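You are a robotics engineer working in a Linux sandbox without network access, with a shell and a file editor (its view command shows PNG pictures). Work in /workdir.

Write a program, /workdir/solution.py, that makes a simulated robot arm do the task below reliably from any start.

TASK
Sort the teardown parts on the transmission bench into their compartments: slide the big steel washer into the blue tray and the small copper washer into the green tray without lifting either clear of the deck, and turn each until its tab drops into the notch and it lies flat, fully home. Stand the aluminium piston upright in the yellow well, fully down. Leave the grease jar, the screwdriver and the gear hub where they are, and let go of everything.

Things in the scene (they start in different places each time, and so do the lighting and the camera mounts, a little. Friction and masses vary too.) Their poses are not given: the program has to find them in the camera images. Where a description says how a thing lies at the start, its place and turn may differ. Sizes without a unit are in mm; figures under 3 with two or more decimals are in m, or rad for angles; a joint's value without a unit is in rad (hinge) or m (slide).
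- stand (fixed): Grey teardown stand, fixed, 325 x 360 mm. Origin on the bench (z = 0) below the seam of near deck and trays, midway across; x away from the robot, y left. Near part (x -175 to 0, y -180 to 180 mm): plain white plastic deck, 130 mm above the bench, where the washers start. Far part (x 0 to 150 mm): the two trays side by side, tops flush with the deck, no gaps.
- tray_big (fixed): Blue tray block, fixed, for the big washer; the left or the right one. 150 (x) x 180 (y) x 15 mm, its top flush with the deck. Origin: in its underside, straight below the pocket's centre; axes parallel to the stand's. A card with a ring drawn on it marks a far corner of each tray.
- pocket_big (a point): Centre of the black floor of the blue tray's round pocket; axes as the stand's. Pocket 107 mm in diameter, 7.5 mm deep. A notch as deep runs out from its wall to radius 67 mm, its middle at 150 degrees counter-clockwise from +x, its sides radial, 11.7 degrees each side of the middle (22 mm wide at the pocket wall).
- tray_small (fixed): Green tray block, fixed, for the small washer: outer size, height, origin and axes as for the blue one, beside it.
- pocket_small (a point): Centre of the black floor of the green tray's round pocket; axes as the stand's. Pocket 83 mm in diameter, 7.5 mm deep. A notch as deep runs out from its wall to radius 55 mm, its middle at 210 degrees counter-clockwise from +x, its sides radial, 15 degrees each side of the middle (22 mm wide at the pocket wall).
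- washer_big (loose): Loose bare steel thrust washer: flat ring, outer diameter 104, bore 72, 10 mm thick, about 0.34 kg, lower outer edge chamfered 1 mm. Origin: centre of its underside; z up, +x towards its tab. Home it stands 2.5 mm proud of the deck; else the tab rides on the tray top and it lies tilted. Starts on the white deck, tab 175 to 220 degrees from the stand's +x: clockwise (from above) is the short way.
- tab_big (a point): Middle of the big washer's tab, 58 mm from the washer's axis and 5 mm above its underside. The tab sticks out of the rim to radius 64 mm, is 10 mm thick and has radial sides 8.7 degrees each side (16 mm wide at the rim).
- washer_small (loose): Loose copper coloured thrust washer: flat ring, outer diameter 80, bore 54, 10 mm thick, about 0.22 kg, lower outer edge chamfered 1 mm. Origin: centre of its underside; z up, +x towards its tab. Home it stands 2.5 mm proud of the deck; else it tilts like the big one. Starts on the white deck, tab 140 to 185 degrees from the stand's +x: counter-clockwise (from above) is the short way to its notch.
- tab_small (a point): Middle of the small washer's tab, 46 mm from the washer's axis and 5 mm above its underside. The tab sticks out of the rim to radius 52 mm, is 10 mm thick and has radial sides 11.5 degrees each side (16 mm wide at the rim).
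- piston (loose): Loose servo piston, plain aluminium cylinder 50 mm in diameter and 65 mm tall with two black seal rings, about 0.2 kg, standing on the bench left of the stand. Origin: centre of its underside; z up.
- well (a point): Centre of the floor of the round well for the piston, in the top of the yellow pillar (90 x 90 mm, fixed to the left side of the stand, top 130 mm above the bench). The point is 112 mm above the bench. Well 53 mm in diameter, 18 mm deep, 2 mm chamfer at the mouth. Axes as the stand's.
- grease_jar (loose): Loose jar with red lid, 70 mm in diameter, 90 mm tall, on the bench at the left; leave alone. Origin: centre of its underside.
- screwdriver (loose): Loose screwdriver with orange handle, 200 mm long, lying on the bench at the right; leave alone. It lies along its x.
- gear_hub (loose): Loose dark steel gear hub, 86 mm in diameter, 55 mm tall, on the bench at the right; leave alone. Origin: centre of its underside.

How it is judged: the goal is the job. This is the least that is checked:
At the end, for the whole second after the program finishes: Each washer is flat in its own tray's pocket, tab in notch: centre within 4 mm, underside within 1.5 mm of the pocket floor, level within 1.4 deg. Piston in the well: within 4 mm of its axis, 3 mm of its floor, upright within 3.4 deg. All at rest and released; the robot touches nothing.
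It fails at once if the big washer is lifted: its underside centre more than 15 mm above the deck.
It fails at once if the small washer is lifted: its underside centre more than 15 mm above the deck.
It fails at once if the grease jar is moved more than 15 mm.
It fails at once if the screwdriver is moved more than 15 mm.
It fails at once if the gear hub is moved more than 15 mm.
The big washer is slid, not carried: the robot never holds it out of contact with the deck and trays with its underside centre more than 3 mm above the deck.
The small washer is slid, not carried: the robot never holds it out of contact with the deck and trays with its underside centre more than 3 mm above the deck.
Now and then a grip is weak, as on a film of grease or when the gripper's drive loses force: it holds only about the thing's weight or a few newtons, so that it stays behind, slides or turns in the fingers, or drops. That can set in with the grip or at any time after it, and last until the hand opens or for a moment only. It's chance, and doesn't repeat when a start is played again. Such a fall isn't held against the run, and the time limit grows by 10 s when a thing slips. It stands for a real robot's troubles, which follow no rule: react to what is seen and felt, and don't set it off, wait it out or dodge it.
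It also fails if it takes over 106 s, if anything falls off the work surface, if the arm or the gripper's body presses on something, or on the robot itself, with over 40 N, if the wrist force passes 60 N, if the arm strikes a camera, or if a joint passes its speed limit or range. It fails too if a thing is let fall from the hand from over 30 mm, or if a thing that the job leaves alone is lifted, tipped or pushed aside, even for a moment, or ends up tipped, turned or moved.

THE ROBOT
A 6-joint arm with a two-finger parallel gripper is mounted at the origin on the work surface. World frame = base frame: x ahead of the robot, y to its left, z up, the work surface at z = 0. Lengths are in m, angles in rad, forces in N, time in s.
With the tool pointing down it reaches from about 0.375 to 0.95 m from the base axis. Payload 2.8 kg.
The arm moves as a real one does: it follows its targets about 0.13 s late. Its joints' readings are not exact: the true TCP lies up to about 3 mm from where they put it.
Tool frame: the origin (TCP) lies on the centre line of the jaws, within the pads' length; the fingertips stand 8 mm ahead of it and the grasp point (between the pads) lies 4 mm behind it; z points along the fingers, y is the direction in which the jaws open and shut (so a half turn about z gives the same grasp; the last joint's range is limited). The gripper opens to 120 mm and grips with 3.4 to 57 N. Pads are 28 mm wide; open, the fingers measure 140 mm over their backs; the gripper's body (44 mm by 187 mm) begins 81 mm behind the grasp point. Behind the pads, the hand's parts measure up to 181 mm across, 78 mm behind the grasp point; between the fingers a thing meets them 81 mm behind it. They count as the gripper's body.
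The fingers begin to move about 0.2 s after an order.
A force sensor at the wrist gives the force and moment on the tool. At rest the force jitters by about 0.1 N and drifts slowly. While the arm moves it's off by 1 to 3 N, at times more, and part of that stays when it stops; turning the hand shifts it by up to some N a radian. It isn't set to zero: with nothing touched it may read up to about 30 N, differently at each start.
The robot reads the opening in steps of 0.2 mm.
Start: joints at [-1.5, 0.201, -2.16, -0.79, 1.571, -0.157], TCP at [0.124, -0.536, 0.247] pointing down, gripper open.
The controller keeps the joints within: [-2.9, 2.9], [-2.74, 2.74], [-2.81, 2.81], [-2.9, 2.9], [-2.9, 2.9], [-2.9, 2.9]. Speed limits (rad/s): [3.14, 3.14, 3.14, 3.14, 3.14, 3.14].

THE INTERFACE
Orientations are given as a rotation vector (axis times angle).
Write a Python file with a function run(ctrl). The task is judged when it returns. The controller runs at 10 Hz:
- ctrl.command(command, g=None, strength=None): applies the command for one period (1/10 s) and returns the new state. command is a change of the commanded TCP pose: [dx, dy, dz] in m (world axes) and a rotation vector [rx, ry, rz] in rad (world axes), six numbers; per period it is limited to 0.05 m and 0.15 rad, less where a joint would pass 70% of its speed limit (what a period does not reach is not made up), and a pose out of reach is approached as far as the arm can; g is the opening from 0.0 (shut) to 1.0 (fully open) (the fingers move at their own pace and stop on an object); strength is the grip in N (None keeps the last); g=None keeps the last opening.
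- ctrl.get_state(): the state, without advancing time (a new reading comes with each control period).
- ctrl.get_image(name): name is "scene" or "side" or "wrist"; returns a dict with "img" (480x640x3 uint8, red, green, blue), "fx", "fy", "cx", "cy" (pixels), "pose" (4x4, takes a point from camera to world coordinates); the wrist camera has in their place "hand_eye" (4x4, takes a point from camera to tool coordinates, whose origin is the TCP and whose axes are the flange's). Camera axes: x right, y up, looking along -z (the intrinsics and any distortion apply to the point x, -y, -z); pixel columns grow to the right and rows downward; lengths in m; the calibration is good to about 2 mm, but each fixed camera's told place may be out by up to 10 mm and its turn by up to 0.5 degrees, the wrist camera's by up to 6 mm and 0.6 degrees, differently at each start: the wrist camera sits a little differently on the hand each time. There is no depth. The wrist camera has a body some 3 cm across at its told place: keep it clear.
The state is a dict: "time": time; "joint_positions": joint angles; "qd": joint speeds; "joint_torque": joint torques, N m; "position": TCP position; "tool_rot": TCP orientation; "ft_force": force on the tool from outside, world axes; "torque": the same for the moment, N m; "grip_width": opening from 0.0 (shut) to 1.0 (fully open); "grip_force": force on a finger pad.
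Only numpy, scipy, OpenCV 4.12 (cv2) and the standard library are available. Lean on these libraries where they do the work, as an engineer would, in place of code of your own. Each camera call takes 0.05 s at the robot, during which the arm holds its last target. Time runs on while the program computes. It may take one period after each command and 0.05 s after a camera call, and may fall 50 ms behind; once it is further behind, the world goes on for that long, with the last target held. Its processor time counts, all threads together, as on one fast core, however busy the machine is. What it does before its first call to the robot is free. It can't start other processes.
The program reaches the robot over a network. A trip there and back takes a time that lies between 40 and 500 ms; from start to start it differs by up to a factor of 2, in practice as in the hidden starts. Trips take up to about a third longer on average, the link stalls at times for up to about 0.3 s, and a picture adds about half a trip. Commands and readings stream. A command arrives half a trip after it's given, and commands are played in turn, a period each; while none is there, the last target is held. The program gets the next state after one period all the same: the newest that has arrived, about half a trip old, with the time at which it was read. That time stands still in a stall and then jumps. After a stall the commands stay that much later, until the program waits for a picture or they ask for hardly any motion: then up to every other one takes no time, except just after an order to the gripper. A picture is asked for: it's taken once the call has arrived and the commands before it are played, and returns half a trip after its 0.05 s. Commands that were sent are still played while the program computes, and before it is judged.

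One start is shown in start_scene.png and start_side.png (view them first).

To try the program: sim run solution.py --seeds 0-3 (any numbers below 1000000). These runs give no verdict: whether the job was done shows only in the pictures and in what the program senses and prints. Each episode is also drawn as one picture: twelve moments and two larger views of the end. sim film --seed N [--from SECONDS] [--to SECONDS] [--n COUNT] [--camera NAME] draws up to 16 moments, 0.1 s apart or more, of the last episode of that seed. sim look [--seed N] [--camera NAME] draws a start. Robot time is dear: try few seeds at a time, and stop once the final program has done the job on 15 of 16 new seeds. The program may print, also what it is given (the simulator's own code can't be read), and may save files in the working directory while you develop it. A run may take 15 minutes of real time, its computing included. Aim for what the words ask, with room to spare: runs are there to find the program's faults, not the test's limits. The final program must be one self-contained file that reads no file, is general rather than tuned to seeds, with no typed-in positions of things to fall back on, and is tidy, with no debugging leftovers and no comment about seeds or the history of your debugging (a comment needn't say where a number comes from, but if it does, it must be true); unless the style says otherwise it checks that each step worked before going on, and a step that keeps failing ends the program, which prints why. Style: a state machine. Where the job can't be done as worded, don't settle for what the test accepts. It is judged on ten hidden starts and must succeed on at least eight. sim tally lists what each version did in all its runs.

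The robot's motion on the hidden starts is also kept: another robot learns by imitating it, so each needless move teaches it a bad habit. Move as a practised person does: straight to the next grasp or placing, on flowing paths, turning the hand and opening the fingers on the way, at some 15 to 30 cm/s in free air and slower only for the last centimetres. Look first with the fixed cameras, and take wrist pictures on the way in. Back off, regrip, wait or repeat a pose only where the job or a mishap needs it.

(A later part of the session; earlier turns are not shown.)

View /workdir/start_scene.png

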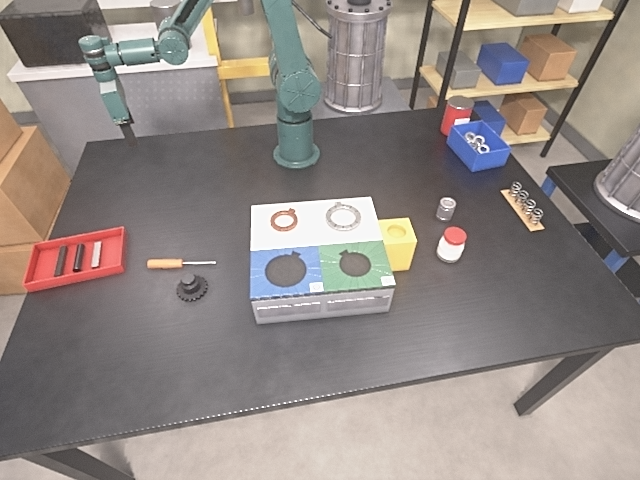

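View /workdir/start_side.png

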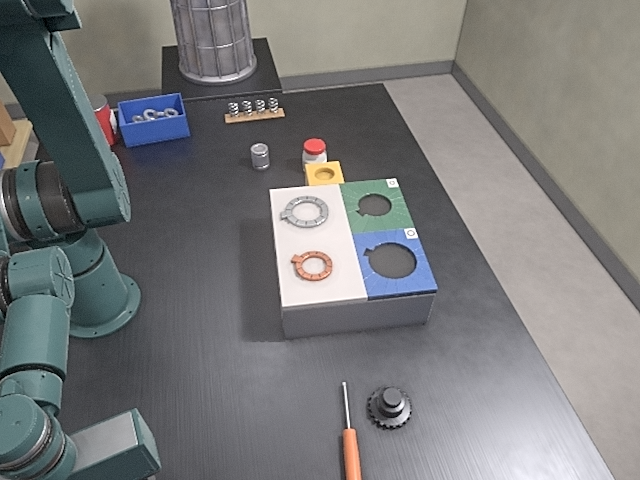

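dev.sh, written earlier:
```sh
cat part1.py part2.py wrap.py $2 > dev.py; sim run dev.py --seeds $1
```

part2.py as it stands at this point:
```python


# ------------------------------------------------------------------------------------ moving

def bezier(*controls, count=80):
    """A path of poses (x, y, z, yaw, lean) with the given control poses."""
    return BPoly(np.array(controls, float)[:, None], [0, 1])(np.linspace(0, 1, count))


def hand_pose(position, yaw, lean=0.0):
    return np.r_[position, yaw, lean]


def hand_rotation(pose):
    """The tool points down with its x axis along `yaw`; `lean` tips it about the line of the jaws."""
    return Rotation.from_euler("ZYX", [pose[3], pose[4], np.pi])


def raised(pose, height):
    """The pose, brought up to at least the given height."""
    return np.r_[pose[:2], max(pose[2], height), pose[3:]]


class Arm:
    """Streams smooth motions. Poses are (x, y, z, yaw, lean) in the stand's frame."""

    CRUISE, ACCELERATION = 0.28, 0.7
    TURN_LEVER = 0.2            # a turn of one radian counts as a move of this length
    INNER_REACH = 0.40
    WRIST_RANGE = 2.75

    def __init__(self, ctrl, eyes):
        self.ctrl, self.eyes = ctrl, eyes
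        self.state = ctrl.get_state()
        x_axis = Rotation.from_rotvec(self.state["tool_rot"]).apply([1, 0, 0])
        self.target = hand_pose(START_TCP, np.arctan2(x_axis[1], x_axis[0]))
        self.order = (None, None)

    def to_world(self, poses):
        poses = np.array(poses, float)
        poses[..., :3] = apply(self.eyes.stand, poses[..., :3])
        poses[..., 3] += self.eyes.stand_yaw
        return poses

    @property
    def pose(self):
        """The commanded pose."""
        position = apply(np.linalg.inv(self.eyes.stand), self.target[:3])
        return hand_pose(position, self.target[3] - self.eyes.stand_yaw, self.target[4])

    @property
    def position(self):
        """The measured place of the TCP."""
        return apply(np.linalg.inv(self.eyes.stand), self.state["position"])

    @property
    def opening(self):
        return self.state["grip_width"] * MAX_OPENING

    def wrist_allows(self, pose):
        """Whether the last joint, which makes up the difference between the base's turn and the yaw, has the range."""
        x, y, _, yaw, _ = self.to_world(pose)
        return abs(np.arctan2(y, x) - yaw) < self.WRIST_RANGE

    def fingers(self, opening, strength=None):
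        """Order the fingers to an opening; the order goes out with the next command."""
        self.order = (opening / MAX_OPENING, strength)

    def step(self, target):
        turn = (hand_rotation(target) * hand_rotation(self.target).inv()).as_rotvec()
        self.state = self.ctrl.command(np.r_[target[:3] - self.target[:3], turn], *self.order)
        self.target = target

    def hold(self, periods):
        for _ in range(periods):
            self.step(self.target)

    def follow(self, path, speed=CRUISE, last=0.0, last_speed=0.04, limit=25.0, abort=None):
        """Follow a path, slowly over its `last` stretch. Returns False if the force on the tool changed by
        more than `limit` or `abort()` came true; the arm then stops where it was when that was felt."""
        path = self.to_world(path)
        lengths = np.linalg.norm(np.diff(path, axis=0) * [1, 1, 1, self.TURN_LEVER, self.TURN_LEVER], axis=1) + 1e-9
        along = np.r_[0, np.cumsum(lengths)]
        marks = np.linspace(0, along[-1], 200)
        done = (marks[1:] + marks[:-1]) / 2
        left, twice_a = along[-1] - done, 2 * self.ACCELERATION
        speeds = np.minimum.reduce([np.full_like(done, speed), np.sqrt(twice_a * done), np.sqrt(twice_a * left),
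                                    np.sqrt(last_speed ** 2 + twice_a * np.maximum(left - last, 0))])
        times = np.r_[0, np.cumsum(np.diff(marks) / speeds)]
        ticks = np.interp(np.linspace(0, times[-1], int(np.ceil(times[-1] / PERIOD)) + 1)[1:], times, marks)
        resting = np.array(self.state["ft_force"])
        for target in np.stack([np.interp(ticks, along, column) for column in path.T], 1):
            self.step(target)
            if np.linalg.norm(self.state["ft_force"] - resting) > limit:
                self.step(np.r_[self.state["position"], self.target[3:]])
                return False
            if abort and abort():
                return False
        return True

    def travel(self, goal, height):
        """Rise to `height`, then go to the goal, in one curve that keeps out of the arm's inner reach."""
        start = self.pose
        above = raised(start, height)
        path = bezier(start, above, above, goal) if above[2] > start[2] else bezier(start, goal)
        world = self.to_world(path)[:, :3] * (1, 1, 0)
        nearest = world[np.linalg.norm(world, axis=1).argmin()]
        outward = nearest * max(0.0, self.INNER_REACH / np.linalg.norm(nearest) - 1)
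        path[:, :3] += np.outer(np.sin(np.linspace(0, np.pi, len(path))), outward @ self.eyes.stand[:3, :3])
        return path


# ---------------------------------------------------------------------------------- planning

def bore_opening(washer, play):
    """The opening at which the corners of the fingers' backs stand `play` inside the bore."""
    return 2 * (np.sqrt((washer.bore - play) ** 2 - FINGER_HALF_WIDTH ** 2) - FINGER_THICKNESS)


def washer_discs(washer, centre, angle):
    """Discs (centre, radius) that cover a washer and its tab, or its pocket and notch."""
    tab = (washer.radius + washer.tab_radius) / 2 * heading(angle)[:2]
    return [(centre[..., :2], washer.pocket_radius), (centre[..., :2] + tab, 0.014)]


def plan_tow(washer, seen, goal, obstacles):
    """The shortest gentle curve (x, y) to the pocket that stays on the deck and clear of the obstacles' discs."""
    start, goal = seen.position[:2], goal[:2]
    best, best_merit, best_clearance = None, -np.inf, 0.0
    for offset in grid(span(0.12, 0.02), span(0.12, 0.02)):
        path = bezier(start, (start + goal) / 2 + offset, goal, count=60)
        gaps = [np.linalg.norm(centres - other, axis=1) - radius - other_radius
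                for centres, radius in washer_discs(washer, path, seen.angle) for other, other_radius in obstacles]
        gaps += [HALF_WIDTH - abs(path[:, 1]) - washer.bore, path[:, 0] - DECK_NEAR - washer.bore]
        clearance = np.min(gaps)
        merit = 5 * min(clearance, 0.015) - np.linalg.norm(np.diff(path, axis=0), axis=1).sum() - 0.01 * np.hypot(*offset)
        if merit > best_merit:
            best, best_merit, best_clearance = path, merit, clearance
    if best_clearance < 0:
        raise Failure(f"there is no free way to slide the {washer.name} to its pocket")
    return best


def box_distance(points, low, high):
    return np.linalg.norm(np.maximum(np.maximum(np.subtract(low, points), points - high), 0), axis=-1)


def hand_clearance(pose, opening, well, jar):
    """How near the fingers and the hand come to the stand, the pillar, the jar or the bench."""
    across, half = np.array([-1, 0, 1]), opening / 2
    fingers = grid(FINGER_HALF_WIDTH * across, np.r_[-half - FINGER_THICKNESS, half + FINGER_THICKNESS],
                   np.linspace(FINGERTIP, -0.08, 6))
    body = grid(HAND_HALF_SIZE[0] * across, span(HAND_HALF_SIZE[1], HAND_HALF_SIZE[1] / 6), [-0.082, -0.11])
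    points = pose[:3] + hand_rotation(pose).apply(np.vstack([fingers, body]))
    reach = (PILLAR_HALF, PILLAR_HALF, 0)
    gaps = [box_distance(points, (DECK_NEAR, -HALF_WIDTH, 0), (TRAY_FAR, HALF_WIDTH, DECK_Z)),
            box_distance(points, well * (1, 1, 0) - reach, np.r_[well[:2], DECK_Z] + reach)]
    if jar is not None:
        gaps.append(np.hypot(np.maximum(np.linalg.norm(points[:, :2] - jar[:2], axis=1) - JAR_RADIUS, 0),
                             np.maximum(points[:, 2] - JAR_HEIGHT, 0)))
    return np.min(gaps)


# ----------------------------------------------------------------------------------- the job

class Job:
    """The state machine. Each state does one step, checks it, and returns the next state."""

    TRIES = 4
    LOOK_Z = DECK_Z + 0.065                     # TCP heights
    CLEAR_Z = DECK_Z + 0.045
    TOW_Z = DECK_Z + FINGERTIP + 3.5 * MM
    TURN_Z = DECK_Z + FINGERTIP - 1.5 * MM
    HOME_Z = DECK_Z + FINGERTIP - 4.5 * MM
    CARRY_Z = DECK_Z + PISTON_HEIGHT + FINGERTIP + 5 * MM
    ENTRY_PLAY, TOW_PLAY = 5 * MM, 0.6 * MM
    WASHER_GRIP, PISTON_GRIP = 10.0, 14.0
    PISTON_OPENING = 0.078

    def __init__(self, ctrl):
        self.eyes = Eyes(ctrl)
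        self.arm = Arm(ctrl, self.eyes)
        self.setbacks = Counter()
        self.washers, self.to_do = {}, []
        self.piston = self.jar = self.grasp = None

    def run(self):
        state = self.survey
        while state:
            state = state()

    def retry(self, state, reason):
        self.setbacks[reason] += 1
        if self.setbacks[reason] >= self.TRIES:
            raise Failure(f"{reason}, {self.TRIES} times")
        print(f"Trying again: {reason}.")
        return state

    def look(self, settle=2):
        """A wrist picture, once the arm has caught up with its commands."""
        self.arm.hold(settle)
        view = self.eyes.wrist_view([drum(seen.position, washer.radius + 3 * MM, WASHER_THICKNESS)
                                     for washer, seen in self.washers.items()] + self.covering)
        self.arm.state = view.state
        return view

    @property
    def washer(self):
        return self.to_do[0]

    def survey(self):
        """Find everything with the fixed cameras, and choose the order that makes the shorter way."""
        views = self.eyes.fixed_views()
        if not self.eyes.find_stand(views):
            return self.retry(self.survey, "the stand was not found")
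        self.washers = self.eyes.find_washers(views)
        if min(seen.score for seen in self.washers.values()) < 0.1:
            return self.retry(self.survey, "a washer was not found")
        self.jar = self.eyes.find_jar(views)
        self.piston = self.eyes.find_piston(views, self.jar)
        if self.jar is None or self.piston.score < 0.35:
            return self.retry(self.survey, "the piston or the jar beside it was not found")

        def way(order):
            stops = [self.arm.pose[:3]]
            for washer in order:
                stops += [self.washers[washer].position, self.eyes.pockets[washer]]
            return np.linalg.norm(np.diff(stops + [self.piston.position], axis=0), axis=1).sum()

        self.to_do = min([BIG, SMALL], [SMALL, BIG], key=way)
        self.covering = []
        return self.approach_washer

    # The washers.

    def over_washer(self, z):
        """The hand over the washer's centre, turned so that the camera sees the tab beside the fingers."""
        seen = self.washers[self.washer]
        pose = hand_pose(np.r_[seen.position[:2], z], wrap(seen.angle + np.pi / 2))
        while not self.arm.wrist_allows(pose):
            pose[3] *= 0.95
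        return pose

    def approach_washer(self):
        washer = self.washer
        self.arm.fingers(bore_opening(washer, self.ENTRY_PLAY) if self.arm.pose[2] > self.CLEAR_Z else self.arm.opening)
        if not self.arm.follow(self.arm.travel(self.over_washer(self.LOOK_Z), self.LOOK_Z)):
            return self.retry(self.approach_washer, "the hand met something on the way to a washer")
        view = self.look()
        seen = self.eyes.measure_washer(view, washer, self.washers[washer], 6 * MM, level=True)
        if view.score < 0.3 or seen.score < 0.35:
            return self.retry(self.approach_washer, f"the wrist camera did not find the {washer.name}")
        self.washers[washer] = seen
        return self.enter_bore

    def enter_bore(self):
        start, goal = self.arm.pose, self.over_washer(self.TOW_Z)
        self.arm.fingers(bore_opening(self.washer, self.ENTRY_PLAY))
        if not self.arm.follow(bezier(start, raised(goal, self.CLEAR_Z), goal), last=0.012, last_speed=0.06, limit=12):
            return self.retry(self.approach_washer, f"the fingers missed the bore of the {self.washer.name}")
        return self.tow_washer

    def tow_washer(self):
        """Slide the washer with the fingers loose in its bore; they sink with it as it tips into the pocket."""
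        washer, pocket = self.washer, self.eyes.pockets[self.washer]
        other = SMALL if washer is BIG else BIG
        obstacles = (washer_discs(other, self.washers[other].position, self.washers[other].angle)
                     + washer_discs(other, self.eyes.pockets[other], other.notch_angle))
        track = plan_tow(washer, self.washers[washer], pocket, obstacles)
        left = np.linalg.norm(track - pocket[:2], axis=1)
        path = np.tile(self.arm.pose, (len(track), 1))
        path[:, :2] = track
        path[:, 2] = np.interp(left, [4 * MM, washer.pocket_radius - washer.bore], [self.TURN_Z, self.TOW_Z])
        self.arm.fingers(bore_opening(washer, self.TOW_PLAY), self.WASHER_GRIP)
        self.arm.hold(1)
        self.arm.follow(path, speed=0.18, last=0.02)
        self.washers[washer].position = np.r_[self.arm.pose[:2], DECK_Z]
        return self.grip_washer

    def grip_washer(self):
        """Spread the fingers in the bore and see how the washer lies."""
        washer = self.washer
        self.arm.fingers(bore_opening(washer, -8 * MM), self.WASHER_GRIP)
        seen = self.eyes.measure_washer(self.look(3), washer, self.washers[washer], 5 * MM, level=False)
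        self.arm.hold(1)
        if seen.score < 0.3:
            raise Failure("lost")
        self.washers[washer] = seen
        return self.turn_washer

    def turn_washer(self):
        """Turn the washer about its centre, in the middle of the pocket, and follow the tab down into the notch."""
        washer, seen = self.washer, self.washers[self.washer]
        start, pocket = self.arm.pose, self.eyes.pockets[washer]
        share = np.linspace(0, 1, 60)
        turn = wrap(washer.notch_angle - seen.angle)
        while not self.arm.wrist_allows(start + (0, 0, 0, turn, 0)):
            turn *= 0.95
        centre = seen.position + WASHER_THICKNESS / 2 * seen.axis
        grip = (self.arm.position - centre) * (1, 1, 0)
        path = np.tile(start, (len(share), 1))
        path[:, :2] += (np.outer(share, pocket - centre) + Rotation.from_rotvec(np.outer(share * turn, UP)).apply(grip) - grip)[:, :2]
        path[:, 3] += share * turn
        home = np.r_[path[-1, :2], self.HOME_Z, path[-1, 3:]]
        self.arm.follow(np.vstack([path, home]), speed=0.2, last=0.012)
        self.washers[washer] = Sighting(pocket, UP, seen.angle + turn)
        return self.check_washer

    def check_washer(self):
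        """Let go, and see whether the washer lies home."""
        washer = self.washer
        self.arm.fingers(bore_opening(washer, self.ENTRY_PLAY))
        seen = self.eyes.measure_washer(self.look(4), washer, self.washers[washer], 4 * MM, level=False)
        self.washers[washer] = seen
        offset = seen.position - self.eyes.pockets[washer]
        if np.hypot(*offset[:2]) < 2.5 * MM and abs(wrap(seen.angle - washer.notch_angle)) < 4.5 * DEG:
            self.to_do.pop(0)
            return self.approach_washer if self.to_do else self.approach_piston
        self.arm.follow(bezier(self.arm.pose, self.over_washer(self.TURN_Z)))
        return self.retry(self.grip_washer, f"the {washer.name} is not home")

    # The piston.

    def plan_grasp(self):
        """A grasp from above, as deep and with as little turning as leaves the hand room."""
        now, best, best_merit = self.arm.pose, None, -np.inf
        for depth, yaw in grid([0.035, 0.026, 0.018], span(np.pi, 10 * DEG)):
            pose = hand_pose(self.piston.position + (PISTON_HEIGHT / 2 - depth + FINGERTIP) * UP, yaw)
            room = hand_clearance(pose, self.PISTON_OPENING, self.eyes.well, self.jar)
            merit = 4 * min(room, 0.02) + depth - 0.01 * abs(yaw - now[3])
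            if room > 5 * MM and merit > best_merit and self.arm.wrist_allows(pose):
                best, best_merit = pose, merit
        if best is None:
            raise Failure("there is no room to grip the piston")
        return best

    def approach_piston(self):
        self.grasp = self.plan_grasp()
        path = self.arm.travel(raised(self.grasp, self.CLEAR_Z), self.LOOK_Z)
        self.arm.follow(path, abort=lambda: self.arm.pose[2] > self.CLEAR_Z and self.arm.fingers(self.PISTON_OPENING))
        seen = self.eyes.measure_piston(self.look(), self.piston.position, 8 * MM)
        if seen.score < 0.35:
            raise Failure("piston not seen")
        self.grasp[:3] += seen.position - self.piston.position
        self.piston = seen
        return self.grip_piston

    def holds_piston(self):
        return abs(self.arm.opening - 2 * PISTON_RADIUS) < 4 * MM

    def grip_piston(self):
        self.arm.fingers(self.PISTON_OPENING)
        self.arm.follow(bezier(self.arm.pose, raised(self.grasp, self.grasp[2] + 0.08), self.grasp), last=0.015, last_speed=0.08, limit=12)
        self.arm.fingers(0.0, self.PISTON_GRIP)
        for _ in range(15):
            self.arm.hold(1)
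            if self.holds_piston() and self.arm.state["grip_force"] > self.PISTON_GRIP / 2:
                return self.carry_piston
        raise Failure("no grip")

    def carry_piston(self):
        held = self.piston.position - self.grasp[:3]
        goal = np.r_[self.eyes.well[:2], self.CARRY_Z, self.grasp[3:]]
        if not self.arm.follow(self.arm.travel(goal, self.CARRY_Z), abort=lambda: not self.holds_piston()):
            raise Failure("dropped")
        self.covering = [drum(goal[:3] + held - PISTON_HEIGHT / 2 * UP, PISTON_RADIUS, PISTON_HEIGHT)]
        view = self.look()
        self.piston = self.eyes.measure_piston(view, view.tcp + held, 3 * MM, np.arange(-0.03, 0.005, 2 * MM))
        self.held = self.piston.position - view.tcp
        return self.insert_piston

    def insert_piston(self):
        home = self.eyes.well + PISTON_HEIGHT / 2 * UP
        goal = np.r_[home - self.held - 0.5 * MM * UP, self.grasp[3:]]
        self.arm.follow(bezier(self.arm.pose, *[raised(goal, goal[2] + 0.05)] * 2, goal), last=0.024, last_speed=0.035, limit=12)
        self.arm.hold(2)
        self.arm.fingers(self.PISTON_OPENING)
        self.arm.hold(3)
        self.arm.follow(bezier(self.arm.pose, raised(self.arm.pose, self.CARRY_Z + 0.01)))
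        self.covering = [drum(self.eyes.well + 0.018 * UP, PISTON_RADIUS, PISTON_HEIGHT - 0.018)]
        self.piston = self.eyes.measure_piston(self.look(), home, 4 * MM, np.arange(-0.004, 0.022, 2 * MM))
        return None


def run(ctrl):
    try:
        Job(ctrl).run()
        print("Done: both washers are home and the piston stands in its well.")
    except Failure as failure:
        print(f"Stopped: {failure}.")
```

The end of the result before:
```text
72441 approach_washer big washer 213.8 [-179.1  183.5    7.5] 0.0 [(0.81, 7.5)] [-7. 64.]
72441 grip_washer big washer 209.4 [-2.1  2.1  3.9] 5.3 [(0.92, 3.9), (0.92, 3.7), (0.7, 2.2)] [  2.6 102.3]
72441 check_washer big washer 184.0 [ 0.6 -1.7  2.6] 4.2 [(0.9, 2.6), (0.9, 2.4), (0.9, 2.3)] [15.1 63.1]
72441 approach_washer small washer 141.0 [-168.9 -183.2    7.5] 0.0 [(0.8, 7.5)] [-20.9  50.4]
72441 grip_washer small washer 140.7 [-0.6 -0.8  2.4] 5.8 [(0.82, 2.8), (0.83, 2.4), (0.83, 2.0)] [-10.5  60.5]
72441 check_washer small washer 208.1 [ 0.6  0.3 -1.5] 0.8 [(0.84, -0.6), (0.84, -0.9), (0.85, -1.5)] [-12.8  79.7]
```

```bash
cd /workdir; python3 - <<'E'
s=open('part2.py').read()
a=s.index('        self.arm.fingers(bore_opening(washer, self.TOW_PLAY)');b=s.index('    # The piston.')
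s=s[:a]+'''        self.arm.fingers(bore_opening(washer, self.TOW_PLAY), self.WASHER_GRIP)
        self.arm.hold(1)

        def grip_on_arrival():
            if np.linalg.norm(self.arm.pose[:2] - pocket[:2]) < 6 * MM:
                self.arm.fingers(bore_opening(washer, self.GRIP_PLAY))

        arrived = self.arm.follow(path, speed=0.18, last=0.02, watch=grip_on_arrival)
        self.washers[washer].position = np.r_[self.arm.pose[:2], DECK_Z]
        if not arrived:
            return self.retry(self.approach_washer, f"the {washer.name} caught on the way")
        return self.turn_washer

    def turning_path(self, turn, centre, grip):
        """Turn the washer about its `centre` while bringing that to the middle of the pocket; `grip` is the TCP's place."""
        start, share = self.arm.pose, np.linspace(0, 1, 60)
        while not self.arm.wrist_allows(start + (0, 0, 0, turn, 0)):
            turn *= 0.95
        path = np.tile(start, (len(share), 1))
        lever = (grip - centre) * (1, 1, 0)
        shift = np.outer(share, self.eyes.pockets[self.washer] - centre)
        path[:, :2] += (shift + Rotation.from_rotvec(np.outer(share * turn, UP)).apply(lever) - lever)[:, :2]
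        path[:, 3] += share * turn
        self.washers[self.washer].position[:2] = self.eyes.pockets[self.washer][:2]
        self.washers[self.washer].angle += turn
        return path

    def turn_washer(self):
        """With the fingers spread in the bore, turn the tab to just short of the notch and see how the washer lies."""
        washer = self.washer
        turn = wrap(washer.notch_angle - self.washers[washer].angle)
        self.arm.fingers(bore_opening(washer, self.GRIP_PLAY))
        self.arm.hold(1)
        if abs(turn) > self.LAST_TURN:
            here = self.arm.pose[:3]
            self.arm.follow(self.turning_path(turn - np.sign(turn) * self.LAST_TURN, here, here))
        seen = self.eyes.measure_washer(self.look(), washer, self.washers[washer], 5 * MM, level=False)
        if seen.score < 0.3:
            raise Failure("lost")
        self.washers[washer] = seen
        return self.seat_washer

    def seat_washer(self):
        """Turn the rest of the way and follow the tab down into the notch."""
        washer, seen = self.washer, self.washers[self.washer]
        path = self.turning_path(wrap(washer.notch_angle - seen.angle), seen.position + WASHER_THICKNESS / 2 * seen.axis,
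                                 self.arm.position)
        left = abs(path[:, 3] - path[-1, 3])
        path[:, 2] = np.interp(left, [0, 5 * DEG], [self.HOME_Z, self.TURN_Z])
        self.arm.follow(path, last=0.015)
        return self.check_washer

    def check_washer(self):
        """Let go, and see whether the washer lies home."""
        washer = self.washer
        self.arm.fingers(bore_opening(washer, self.ENTRY_PLAY))
        seen = self.eyes.measure_washer(self.look(4), washer, self.washers[washer], 4 * MM, level=False)
        self.washers[washer] = seen
        offset = seen.position - self.eyes.pockets[washer]
        if np.hypot(*offset[:2]) < 2.5 * MM and abs(wrap(seen.angle - washer.notch_angle)) < 4.5 * DEG and seen.tilt < 2.5 * DEG:
            self.to_do.pop(0)
            return self.approach_washer if self.to_do else self.approach_piston
        self.arm.follow(bezier(self.arm.pose, self.over_washer(self.TURN_Z)))
        self.arm.fingers(bore_opening(washer, self.GRIP_PLAY))
        self.arm.hold(3)
        return self.retry(self.turn_washer, f"the {washer.name} is not home")

'''+s[b:]
s=s.replace("ENTRY_PLAY, TOW_PLAY = 5 * MM, 0.6 * MM","ENTRY_PLAY, TOW_PLAY, GRIP_PLAY = 5 * MM, 0.3 * MM, -8 * MM\n    LAST_TURN = 10 * DEG")
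s=s.replace("abort=","watch=").replace("if abort and abort()","if watch and watch()").replace("`abort()`","`watch()`")
s=s.replace('''            raise Failure("dropped")''','''            return self.retry(self.approach_piston, "the piston slipped")''')
open('part2.py','w').write(s)
E
bash dev.sh 0-3
```

```text
seed 0: ran (27.82 s, 0.57 s of it while the program computed)
  peaks (forces smoothed over 0.04 s; joint_speed as a share of its limit): {'wrist_N': 18.4, 'joint_speed': 0.42}
  printed:
      3.7 approach_washer big washer rel [-179.1  183.6    7.5] ang 213.8 tilt 0.0 sc 0.81 tcp-obj [-1.2 -4.6 64.7] open 35.3 S [ 591.6 -142.2    0.4] [-9.1 64. ]
      8.3 turn_washer big washer rel [-0.2 -0.7  2.3] ang 159.1 tilt 4.6 sc 0.90 tcp-obj [ 0.5 -1.  10.5] open 47.8 S [ 591.6 -141.4    0.7] [-8.5 49.3]
      9.8 check_washer big washer rel [ 1.   0.2 -1.5] ang 150.3 tilt 0.1 sc 0.90 tcp-obj [-0.3 -1.2 12.3] open 35.5 S [ 591.3 -141.8    0.5] [-14.3  63.2]
      11.4 approach_washer small washer rel [-168.9 -183.3    7.5] ang 141.1 tilt 0.0 sc 0.80 tcp-obj [ 2.8  1.6 65. ] open 35.5 S [ 591.1 -143.1    0.4] [-26.2  52.6]
      16.1 turn_washer small washer rel [-0.4 -1.1  3.7] ang 199.6 tilt 7.0 sc 0.86 tcp-obj [0.5 0.6 9.5] open 26.6 S [ 591.3 -142.     0.3] [-10.5  56.2]
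      17.5 check_washer small washer rel [ 0.6 -1.2 -1.5] ang 209.3 tilt 0.5 sc 0.85 tcp-obj [-0.   1.  11.1] open 14.1 S [ 591.  -141.7    0.3] [ 2.7 71.7]
      20.0 approach_piston  rel [-101.   210.4 -112. ] ang 0.0 tilt 0.0 sc 0.71 tcp-obj [ -0.9   1.  142.4] open 78.0 S [ 590.9 -141.7    0.3] 
      23.7 carry_piston  rel [-0.3  0.5 54.8] ang 0.0 tilt 0.0 sc 0.65 tcp-obj [-0.1  0.3  8.9] open 49.8 S [ 591.  -141.9    0.2] 
      26.4 insert_piston  rel [-2.9  2.2 -3.4] ang 0.0 tilt 0.0 sc 0.31 tcp-obj [ 1.7 -2.1 74. ] open 78.0 S [ 590.8 -141.6    0.6] 
    DONE
    key 72441 H [-3.4  2.9 -0.7] [ 0.2 -0.4 -0. ]
seed 1: ran (3.7 s, 0.51 s of it while the program computed)
  peaks (forces smoothed over 0.04 s; joint_speed as a share of its limit): {'wrist_N': 0.25, 'joint_speed': 0.0}
  printed:
    Trying again: a washer was not found.
    Trying again: a washer was not found.
    Trying again: a washer was not found.
    FAIL a washer was not found, 4 times
    key 89601 H [0. 0. 0.] [0. 0. 0.]
seed 2: ran (3.3 s, 0.49 s of it while the program computed)
  peaks (forces smoothed over 0.04 s; joint_speed as a share of its limit): {'wrist_N': 0.25, 'joint_speed': 0.0}
  printed:
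    Trying again: a washer was not found.
    Trying again: a washer was not found.
    Trying again: a washer was not found.
    FAIL a washer was not found, 4 times
    key 37 H [0. 0. 0.] [0. 0. 0.]
seed 3: ran (12.74 s, 0.31 s of it while the program computed)
  peaks (forces smoothed over 0.04 s; joint_speed as a share of its limit): {'wrist_N': 31.16, 'joint_speed': 0.25}
  printed:
      3.7 approach_washer big washer rel [-166.9    3.1    7.5] ang 187.9 tilt 0.0 sc 0.84 tcp-obj [ 3.6  0.9 64.3] open 35.3 S [617.3 -62.3   0.5] [-10.5  81.3]
    Trying again: the big washer caught on the way.
      6.5 approach_washer big washer rel [-115.1    0.4    7.5] ang 190.1 tilt 0.0 sc 0.53 tcp-obj [-2.  -0.9 62.7] open 38.8 S [617.2 -62.3   1.3] [-11.7  42.9]
    Trying again: the big washer caught on the way.
    Trying again: the hand met something on the way to a washer.
      9.4 approach_washer big washer rel [-107.3   -8.7    7.5] ang 214.3 tilt 0.0 sc 0.02 tcp-obj [10.5  7.5 63.6] open 45.6 S [616.7 -62.3   1.2] [-7.5 15.1]
    Trying again: the wrist camera did not find the big washer.
      10.1 approach_washer big washer rel [-109.3   -2.     7.5] ang 165.1 tilt 0.0 sc 0.06 tcp-obj [11.8 -0.5 64.6] open 35.5 S [617.3 -62.    1.2] [ 2.8 13.3]
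    Trying again: the wrist camera did not find the big washer.
      10.7 approach_washer big washer rel [-109.3   -2.1    7.5] ang 165.1 tilt 0.0 sc 0.07 tcp-obj [11.9 -0.6 64.7] open 35.3 S [617.3 -61.9   1.2] [ 1.2 13.2]
    Trying again: the wrist camera did not find the big washer.
      11.3 approach_washer big washer rel [-109.3   -2.1    7.5] ang 165.1 tilt 0.0 sc 0.07 tcp-obj [11.9 -0.6 64.7] open 35.3 S [617.2 -61.9   1.2] [2.8 9.9]
    FAIL the wrist camera did not find the big washer, 4 times
    key 74810 H [-1.5 -0.  -1.7] [ 0.1 -0.2  0. ]
seed 0 drawn, picture: /workdir/pics/film_24_0.png
seed 3 drawn, picture: /workdir/pics/film_24_3.png
4 run
```

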